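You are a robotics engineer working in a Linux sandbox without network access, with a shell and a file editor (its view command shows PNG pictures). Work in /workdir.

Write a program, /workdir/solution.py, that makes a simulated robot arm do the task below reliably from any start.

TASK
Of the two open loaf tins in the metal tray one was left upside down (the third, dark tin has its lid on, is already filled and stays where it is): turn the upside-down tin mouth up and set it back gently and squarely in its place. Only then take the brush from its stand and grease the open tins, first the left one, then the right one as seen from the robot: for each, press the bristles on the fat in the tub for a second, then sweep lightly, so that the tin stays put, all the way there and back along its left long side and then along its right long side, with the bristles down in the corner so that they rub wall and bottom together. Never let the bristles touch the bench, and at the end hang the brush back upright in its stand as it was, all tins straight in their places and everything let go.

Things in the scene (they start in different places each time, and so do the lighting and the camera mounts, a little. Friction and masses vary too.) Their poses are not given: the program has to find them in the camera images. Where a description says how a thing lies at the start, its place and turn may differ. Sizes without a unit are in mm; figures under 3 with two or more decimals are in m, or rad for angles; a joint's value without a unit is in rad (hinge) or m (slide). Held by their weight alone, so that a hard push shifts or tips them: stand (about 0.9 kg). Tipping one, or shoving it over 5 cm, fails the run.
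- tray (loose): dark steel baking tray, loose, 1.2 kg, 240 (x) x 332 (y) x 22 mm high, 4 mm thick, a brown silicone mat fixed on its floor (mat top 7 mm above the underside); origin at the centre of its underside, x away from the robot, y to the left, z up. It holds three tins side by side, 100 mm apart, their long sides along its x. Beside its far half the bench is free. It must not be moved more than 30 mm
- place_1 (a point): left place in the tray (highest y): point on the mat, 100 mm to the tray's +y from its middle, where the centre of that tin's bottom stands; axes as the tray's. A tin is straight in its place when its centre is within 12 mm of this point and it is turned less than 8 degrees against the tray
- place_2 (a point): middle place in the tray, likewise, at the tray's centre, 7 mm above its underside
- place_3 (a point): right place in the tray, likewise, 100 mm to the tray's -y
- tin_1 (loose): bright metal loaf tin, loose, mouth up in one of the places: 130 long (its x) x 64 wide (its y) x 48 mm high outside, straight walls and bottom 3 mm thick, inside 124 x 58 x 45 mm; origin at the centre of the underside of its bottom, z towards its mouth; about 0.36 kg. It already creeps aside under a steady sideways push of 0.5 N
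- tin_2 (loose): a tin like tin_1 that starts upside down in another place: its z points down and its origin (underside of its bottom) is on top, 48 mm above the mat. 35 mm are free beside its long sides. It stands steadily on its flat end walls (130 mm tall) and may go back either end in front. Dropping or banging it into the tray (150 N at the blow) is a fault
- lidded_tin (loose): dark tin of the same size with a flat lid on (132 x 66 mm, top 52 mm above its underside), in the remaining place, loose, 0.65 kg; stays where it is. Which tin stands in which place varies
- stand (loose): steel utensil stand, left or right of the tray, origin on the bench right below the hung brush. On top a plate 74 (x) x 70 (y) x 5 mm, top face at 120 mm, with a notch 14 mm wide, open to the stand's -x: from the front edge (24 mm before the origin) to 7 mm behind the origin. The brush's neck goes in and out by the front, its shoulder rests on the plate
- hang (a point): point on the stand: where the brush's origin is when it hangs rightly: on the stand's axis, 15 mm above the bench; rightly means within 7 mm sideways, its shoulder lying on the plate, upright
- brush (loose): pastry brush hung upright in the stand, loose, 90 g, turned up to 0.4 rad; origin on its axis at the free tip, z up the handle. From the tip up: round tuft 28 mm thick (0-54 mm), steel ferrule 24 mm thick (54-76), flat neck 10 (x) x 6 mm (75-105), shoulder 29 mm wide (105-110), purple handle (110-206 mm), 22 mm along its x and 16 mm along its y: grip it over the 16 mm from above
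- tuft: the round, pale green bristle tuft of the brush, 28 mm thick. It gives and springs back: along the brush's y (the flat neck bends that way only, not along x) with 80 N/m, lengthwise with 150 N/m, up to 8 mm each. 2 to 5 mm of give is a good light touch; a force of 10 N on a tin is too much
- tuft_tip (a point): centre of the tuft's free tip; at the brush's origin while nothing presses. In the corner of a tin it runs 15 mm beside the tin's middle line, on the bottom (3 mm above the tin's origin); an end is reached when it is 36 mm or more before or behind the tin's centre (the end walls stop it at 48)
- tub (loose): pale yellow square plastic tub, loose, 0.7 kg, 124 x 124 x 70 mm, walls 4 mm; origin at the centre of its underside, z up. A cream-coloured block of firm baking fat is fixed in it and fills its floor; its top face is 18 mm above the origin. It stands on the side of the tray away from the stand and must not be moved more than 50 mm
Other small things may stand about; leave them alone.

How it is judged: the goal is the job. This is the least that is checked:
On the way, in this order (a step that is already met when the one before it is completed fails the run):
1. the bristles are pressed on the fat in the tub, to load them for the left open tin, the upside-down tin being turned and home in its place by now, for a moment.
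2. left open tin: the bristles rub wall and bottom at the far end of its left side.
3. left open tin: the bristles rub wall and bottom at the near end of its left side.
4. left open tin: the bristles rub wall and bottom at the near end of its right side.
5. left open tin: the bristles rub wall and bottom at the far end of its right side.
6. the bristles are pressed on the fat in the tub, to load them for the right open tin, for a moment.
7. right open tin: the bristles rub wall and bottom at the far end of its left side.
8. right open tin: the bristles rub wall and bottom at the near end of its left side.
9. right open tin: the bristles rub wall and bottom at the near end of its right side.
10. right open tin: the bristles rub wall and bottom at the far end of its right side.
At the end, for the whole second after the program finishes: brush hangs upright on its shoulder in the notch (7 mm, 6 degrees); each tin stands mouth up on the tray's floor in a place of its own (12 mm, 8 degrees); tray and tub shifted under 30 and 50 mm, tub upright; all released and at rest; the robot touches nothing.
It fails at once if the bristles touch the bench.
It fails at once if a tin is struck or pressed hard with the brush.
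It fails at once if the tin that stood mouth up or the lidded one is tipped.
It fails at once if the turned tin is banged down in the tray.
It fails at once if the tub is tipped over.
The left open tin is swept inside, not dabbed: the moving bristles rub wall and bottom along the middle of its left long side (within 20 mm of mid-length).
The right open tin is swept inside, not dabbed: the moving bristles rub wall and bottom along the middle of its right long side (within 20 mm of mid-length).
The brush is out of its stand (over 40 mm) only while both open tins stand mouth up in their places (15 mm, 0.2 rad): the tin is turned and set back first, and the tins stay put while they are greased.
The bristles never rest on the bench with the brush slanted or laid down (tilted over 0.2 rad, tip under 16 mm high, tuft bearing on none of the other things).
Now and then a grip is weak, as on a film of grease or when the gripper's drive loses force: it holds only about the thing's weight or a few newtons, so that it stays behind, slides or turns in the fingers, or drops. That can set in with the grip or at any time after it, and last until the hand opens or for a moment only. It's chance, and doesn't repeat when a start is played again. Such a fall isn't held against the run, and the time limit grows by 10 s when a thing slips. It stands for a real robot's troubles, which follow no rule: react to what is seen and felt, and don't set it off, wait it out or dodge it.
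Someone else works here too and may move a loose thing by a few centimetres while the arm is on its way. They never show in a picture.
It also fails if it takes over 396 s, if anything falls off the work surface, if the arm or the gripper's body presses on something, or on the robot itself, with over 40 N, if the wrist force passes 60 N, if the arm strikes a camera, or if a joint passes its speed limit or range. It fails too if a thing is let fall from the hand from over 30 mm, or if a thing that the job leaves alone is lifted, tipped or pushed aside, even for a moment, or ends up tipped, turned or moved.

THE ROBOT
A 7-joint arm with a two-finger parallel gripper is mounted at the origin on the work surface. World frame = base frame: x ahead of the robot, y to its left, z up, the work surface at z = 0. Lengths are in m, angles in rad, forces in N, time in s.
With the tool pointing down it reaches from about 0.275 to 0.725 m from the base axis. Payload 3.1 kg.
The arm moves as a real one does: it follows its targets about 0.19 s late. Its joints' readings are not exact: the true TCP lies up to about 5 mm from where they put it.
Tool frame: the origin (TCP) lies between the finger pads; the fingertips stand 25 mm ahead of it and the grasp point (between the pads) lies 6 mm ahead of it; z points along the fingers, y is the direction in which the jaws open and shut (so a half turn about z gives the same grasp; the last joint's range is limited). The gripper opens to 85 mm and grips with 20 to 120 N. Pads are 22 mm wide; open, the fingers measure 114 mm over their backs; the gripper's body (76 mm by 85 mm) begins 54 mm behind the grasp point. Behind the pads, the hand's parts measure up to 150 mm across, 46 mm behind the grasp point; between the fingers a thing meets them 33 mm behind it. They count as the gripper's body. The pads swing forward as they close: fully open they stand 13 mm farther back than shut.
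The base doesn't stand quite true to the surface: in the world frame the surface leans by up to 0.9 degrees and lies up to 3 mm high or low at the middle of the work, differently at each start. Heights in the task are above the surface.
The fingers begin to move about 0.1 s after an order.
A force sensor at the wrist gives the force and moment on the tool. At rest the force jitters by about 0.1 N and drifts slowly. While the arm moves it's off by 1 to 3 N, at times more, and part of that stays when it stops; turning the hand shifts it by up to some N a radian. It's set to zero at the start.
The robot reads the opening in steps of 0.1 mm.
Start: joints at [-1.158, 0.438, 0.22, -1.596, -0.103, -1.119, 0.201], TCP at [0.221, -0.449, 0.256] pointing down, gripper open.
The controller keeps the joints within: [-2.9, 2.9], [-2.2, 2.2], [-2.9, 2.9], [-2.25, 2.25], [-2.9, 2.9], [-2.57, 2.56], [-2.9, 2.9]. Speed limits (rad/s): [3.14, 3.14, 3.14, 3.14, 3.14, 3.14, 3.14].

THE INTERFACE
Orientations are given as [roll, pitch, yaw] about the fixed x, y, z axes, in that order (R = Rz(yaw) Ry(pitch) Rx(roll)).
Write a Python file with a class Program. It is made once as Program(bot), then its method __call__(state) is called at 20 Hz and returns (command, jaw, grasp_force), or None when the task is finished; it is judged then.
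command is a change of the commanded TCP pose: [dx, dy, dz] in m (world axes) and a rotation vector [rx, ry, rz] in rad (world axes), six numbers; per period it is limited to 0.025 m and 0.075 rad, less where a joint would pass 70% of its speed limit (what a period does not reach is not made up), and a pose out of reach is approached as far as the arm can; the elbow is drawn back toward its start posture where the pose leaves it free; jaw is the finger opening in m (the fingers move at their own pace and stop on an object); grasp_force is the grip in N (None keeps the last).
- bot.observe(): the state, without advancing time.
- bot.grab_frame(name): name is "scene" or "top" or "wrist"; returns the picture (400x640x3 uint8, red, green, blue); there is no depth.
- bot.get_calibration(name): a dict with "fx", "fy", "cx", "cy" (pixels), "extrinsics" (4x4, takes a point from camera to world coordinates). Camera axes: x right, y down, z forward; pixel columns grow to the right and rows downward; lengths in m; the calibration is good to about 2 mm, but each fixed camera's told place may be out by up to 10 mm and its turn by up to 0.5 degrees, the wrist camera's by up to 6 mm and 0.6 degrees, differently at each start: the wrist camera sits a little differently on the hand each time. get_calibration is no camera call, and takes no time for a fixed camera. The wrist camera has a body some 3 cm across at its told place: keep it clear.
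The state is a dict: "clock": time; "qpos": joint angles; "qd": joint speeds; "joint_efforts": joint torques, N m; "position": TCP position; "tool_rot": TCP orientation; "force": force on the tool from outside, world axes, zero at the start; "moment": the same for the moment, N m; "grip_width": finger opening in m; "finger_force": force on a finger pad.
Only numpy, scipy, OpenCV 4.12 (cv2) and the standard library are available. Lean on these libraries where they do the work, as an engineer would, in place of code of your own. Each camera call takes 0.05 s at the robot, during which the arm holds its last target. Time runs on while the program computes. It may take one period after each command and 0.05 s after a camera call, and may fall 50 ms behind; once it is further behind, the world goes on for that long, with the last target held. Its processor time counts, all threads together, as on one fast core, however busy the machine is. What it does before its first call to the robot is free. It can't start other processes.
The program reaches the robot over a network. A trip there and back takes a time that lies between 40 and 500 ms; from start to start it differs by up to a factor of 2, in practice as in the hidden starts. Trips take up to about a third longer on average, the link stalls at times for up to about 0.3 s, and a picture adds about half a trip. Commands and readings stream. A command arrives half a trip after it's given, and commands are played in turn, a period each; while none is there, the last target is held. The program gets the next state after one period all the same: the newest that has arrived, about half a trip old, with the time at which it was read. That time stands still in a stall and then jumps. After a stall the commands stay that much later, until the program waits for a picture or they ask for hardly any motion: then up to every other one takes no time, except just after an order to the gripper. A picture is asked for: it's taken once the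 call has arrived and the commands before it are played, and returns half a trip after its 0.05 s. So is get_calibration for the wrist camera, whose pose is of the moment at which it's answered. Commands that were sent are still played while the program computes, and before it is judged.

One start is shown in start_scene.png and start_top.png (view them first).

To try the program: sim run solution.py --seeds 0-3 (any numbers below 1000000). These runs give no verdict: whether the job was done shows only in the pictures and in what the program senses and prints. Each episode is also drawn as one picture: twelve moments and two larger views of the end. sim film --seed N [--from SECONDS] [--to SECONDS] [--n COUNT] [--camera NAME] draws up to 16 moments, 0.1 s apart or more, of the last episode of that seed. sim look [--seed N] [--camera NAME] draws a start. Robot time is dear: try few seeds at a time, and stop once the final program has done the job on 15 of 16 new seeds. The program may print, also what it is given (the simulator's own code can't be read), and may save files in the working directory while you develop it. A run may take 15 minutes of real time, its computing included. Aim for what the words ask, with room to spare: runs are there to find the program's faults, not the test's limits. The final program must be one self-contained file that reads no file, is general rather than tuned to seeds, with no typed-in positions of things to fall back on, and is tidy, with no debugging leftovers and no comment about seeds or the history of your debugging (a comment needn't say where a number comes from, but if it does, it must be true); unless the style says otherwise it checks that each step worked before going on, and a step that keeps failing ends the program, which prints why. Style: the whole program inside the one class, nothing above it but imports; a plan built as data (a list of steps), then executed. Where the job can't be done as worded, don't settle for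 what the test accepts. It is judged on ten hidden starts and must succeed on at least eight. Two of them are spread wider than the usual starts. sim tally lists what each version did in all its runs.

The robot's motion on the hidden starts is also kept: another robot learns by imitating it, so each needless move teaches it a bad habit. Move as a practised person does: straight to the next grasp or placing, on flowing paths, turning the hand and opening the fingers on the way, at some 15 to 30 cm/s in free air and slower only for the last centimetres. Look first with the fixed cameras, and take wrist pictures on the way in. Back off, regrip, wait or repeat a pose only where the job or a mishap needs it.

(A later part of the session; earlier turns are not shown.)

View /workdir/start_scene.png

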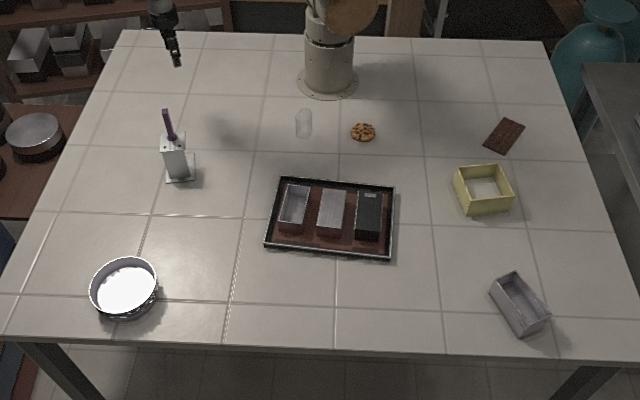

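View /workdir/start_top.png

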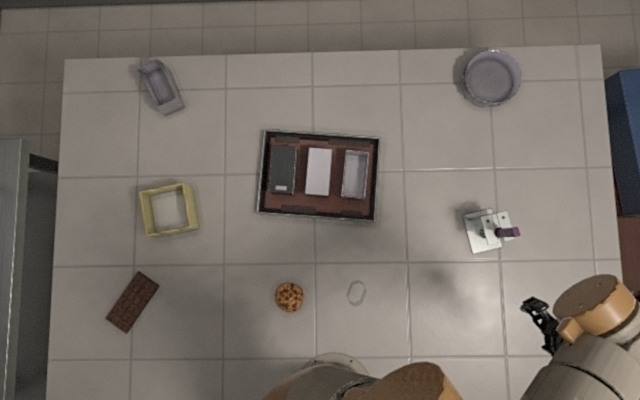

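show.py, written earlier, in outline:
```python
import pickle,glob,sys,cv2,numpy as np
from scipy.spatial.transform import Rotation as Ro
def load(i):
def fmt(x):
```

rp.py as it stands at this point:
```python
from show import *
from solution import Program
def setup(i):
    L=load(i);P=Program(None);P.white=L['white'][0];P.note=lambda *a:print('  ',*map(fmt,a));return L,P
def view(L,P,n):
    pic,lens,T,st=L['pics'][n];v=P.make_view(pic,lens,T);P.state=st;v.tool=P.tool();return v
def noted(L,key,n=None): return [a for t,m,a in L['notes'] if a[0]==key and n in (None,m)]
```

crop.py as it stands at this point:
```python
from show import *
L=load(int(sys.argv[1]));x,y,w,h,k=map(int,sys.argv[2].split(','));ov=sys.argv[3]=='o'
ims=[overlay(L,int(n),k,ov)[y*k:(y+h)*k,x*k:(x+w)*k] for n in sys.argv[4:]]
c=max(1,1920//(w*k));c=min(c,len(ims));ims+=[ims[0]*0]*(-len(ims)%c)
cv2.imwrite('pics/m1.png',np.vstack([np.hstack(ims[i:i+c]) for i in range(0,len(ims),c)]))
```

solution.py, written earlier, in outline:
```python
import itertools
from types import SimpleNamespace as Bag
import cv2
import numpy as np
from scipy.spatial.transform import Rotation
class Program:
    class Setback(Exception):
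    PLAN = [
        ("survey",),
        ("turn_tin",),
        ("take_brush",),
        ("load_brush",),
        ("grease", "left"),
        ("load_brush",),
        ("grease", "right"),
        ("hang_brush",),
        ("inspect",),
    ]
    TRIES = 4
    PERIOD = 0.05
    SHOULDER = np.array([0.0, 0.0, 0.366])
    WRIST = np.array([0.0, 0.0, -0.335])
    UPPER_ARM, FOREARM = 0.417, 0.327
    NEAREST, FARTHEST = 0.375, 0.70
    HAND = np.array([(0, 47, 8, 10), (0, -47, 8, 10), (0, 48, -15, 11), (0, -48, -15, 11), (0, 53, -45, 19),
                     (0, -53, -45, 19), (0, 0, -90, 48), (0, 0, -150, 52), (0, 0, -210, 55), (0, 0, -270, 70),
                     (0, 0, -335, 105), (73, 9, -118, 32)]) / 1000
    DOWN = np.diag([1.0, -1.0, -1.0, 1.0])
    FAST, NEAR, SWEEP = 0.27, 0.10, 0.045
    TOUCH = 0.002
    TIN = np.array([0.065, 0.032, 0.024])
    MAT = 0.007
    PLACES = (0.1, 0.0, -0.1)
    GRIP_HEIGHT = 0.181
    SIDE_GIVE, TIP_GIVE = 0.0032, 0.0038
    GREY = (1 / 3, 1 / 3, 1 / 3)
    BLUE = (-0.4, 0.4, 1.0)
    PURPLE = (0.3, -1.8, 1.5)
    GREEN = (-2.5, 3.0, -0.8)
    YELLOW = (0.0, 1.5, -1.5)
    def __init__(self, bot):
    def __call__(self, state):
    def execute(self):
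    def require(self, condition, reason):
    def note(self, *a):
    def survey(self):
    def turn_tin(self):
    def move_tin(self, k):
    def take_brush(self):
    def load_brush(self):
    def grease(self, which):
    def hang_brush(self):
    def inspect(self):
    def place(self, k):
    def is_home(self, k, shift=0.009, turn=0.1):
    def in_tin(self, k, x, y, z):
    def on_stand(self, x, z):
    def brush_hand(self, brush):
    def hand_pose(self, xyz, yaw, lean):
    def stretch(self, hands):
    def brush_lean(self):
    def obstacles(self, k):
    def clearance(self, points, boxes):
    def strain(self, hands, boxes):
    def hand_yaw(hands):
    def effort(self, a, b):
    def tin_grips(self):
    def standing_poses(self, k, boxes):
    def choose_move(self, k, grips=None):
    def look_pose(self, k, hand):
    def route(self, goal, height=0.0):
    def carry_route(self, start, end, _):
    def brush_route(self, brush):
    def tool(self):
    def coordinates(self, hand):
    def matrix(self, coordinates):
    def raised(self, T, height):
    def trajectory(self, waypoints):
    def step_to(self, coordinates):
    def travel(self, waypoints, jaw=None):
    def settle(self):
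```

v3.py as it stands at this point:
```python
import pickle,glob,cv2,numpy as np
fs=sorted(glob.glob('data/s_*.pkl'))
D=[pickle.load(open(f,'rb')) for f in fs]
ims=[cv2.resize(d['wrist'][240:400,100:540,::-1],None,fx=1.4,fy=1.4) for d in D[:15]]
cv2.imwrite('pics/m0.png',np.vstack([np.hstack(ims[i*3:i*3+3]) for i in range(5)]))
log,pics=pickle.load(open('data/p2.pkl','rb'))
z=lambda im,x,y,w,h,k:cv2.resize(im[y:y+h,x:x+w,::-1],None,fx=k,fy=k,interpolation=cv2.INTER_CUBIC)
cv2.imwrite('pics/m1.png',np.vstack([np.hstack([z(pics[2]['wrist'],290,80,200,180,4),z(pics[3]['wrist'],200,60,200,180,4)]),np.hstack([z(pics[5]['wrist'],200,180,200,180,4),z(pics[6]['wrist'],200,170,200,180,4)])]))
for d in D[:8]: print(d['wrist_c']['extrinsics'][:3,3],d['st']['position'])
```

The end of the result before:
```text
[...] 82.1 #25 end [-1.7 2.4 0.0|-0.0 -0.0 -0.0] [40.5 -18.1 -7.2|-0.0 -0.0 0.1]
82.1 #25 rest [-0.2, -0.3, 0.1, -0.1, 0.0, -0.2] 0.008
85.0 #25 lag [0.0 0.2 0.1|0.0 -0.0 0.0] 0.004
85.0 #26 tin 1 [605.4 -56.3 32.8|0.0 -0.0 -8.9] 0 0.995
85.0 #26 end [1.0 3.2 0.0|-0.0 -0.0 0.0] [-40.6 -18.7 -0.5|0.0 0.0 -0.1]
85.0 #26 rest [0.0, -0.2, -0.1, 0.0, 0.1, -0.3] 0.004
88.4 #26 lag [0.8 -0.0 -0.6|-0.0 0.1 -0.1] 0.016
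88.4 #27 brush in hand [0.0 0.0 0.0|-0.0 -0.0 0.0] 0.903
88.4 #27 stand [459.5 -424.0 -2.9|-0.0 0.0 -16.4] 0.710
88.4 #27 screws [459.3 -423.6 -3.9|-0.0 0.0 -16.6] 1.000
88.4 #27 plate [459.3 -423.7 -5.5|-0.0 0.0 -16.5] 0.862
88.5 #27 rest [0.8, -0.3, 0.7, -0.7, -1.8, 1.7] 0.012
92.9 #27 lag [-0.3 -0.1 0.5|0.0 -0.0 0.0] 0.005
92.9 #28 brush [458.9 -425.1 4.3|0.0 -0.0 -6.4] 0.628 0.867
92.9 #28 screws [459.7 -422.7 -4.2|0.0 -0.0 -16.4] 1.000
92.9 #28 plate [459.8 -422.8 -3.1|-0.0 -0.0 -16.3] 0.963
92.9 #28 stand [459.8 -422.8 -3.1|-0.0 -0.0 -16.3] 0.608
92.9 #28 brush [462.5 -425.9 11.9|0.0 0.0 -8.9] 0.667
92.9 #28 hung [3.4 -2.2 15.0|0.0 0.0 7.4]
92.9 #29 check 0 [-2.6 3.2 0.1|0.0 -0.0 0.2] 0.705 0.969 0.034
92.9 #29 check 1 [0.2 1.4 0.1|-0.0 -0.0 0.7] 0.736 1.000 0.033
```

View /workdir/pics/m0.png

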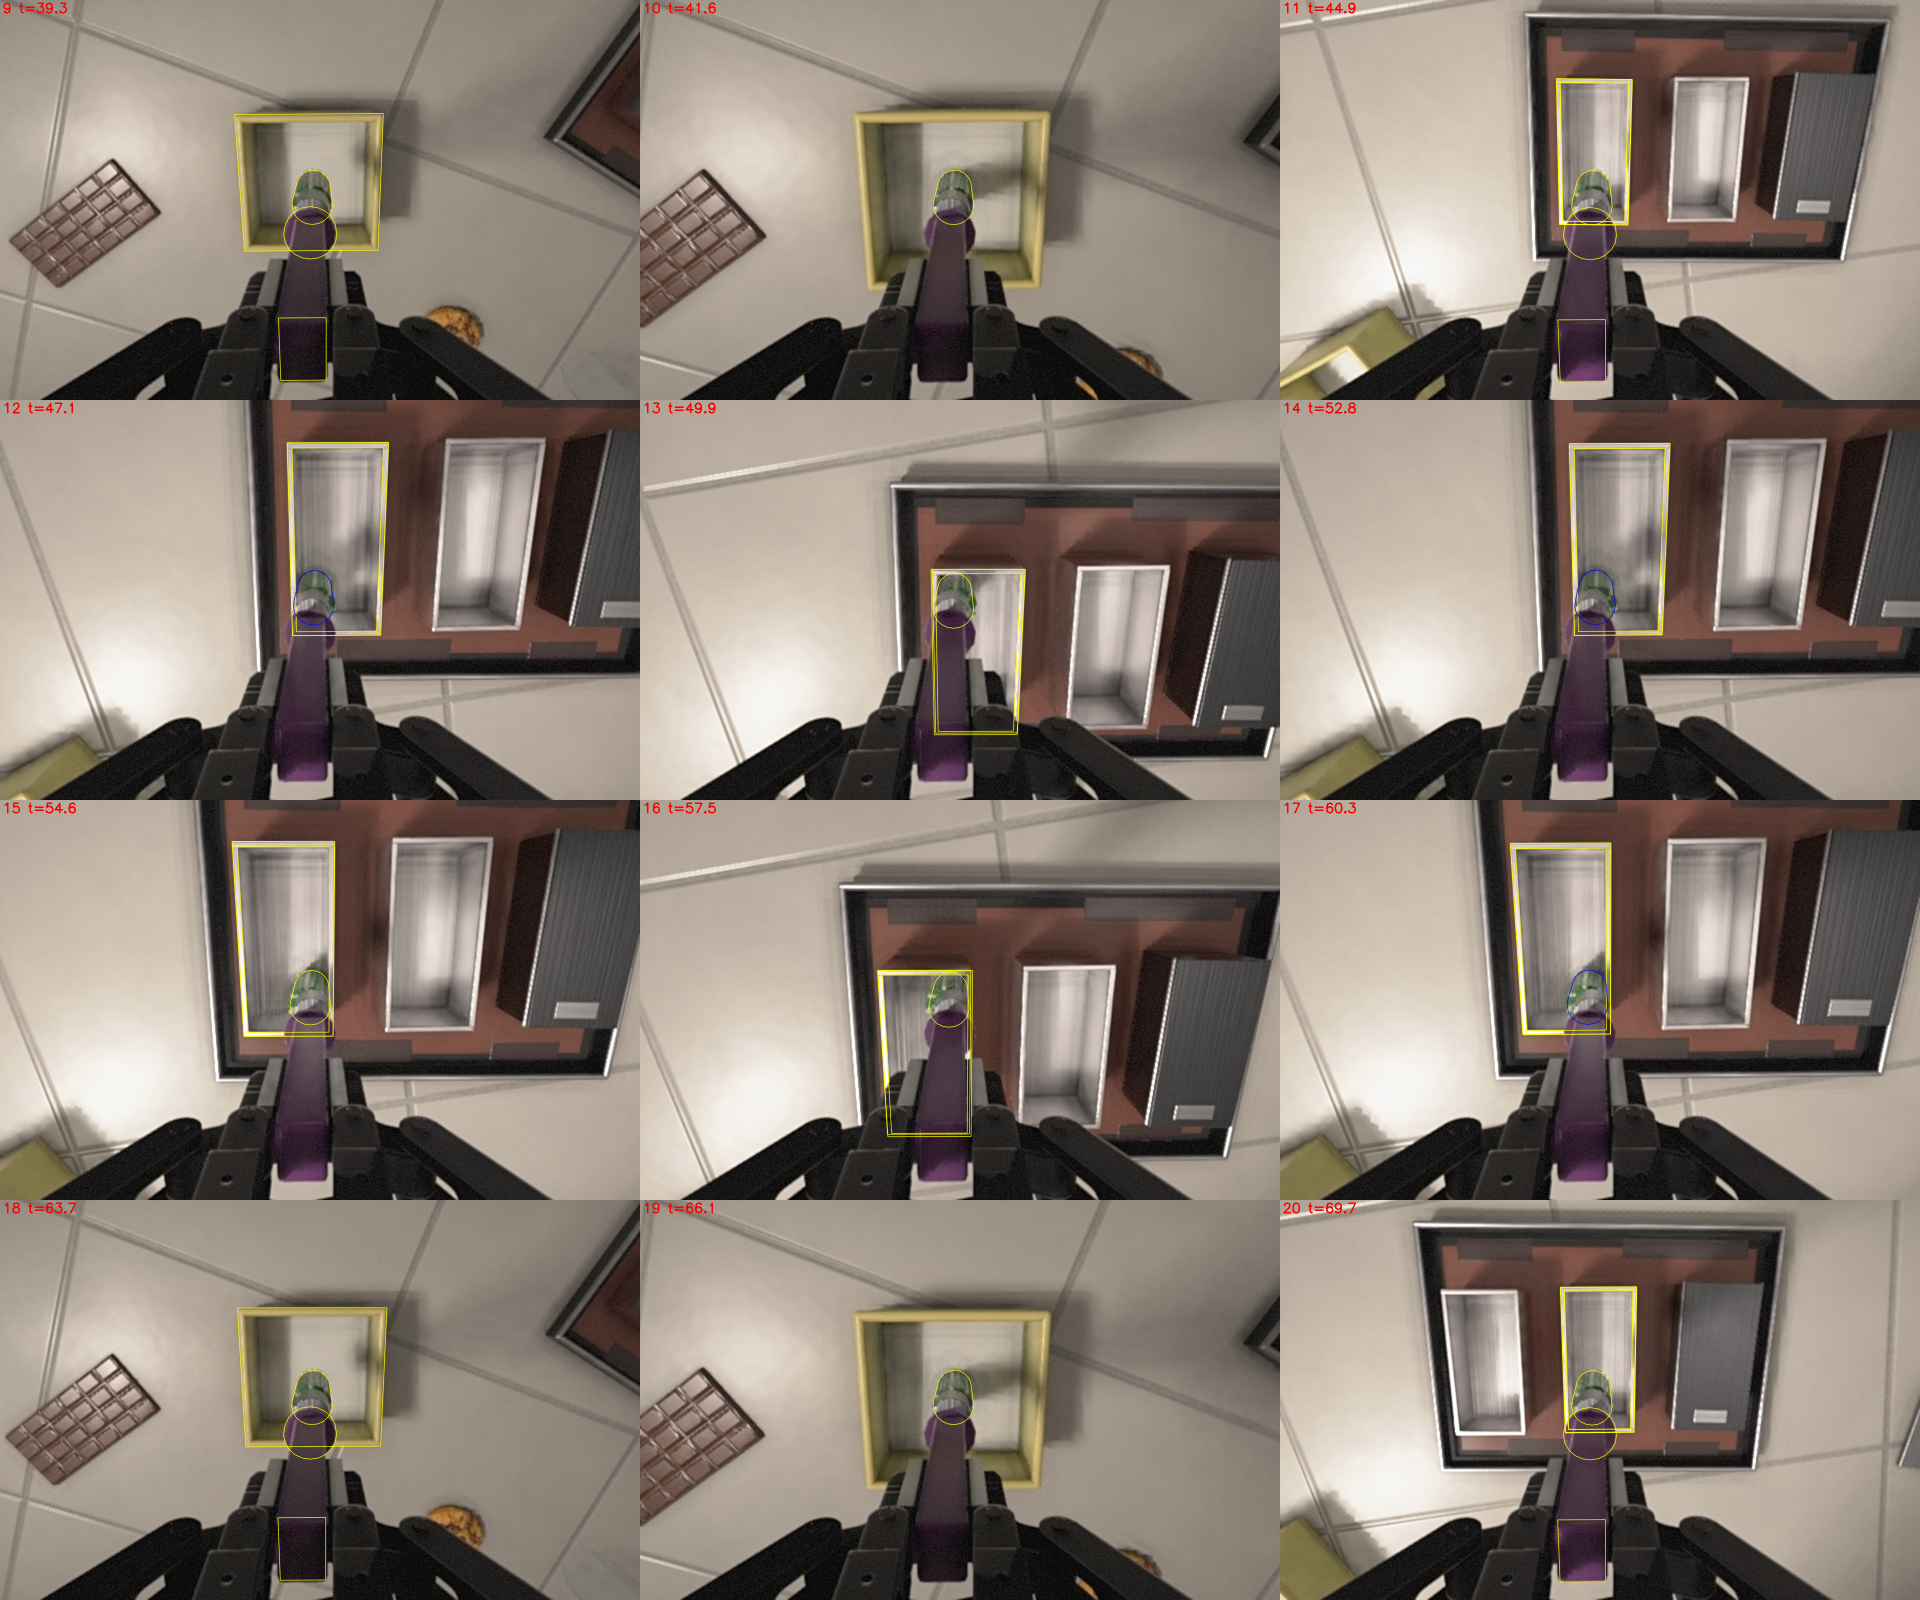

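```bash
cd /workdir; cat > plot.py <<'E'
from show import *
def plot(L,t0,t1,frame=None,W=1900,H=170):
    S=[s for s in L['states'] if t0<=s[0]['clock']<=t1]
    t=np.array([s[0]['clock'] for s in S]);p=np.array([s[0]['position'] for s in S]);F=np.array([s[0]['force'] for s in S]);tg=np.array([s[1][:3] for s in S]);M=np.array([s[0]['moment'] for s in S])
    if frame is not None:
        from solution import Program
        B=frame[1];p=np.array([(Program.pose(s[0]['position'],*s[0]['tool_rot'][::-1])@B)[:3,3] for s in S]);p=(p-frame[0][:3,3])@frame[0][:3,:3];F=F@frame[0][:3,:3]
        rows=[('x',p[:,0]*1e3,(-50,50)),('|y|',np.abs(p[:,1])*1e3,(12,24)),('z',p[:,2]*1e3+21,(-9,9))]
    else: rows=[(n,p[:,i]*1e3,None) for i,n in enumerate('xyz')]
    rows+=[('F'+n,F[:,i],(np.median(F[:,i])-1.5,np.median(F[:,i])+1.5) if frame is not None else None) for i,n in enumerate('xyz')]
    if frame is None: rows+=[('w',np.array([s[0]['grip_width']*1e3 for s in S]),None),('ff',np.array([s[0]['finger_force'] for s in S]),None)]
    im=np.full((H*len(rows),W,3),255,np.uint8)
    for r,(n,v,lim) in enumerate(rows):
        lo,hi=lim or (v.min(),v.max()+1e-6)
        for g in np.linspace(lo,hi,7):
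            y=int(r*H+H-8-(g-lo)/(hi-lo)*(H-16));cv2.line(im,(0,y),(W,y),(220,220,220));cv2.putText(im,'%.1f'%g,(0,y+3),0,.35,(0,0,0))
        xy=np.c_[40+(t-t0)/(t1-t0)*(W-50),r*H+H-8-(np.clip(v,lo,hi)-lo)/(hi-lo)*(H-16)].astype(np.int32)
        cv2.polylines(im,[xy],False,(200,0,0),1,cv2.LINE_AA);cv2.putText(im,n,(45,r*H+20),0,.6,(0,0,255));cv2.line(im,(0,r*H),(W,r*H),(0,0,0))
    for g in range(int(t0)+1,int(t1)+1):
        x=int(40+(g-t0)/(t1-t0)*(W-50));cv2.line(im,(x,0),(x,len(im)),(230,230,230));cv2.putText(im,str(g),(x,12),0,.4,(0,0,0))
    return im
if __name__=='__main__':
    L=load(int(sys.argv[1]));cv2.imwrite('pics/m0.png',plot(L,float(sys.argv[2]),float(sys.argv[3])))
E
cat > t8.py <<'E'
from plot import *
from rp import *
L,P=setup(-1);B=noted(L,'gripped')[0][2]@P.pose((-.0028,.0012,0))
a=plot(L,45,62,(noted(L,'tin',12)[0][2],B));b=plot(L,38,44,(noted(L,'tub',9)[0][1]@P.pose((0,0,.039)),B))
cv2.imwrite('pics/m0.png',np.vstack([a,b[340:510],b[850:]]))
E
python3 t8.py; python3 crop.py -1 280,160,66,70,7 n 9 10 11 12 13 14 15 17
```

View /workdir/pics/m0.png

View /workdir/pics/m1.png

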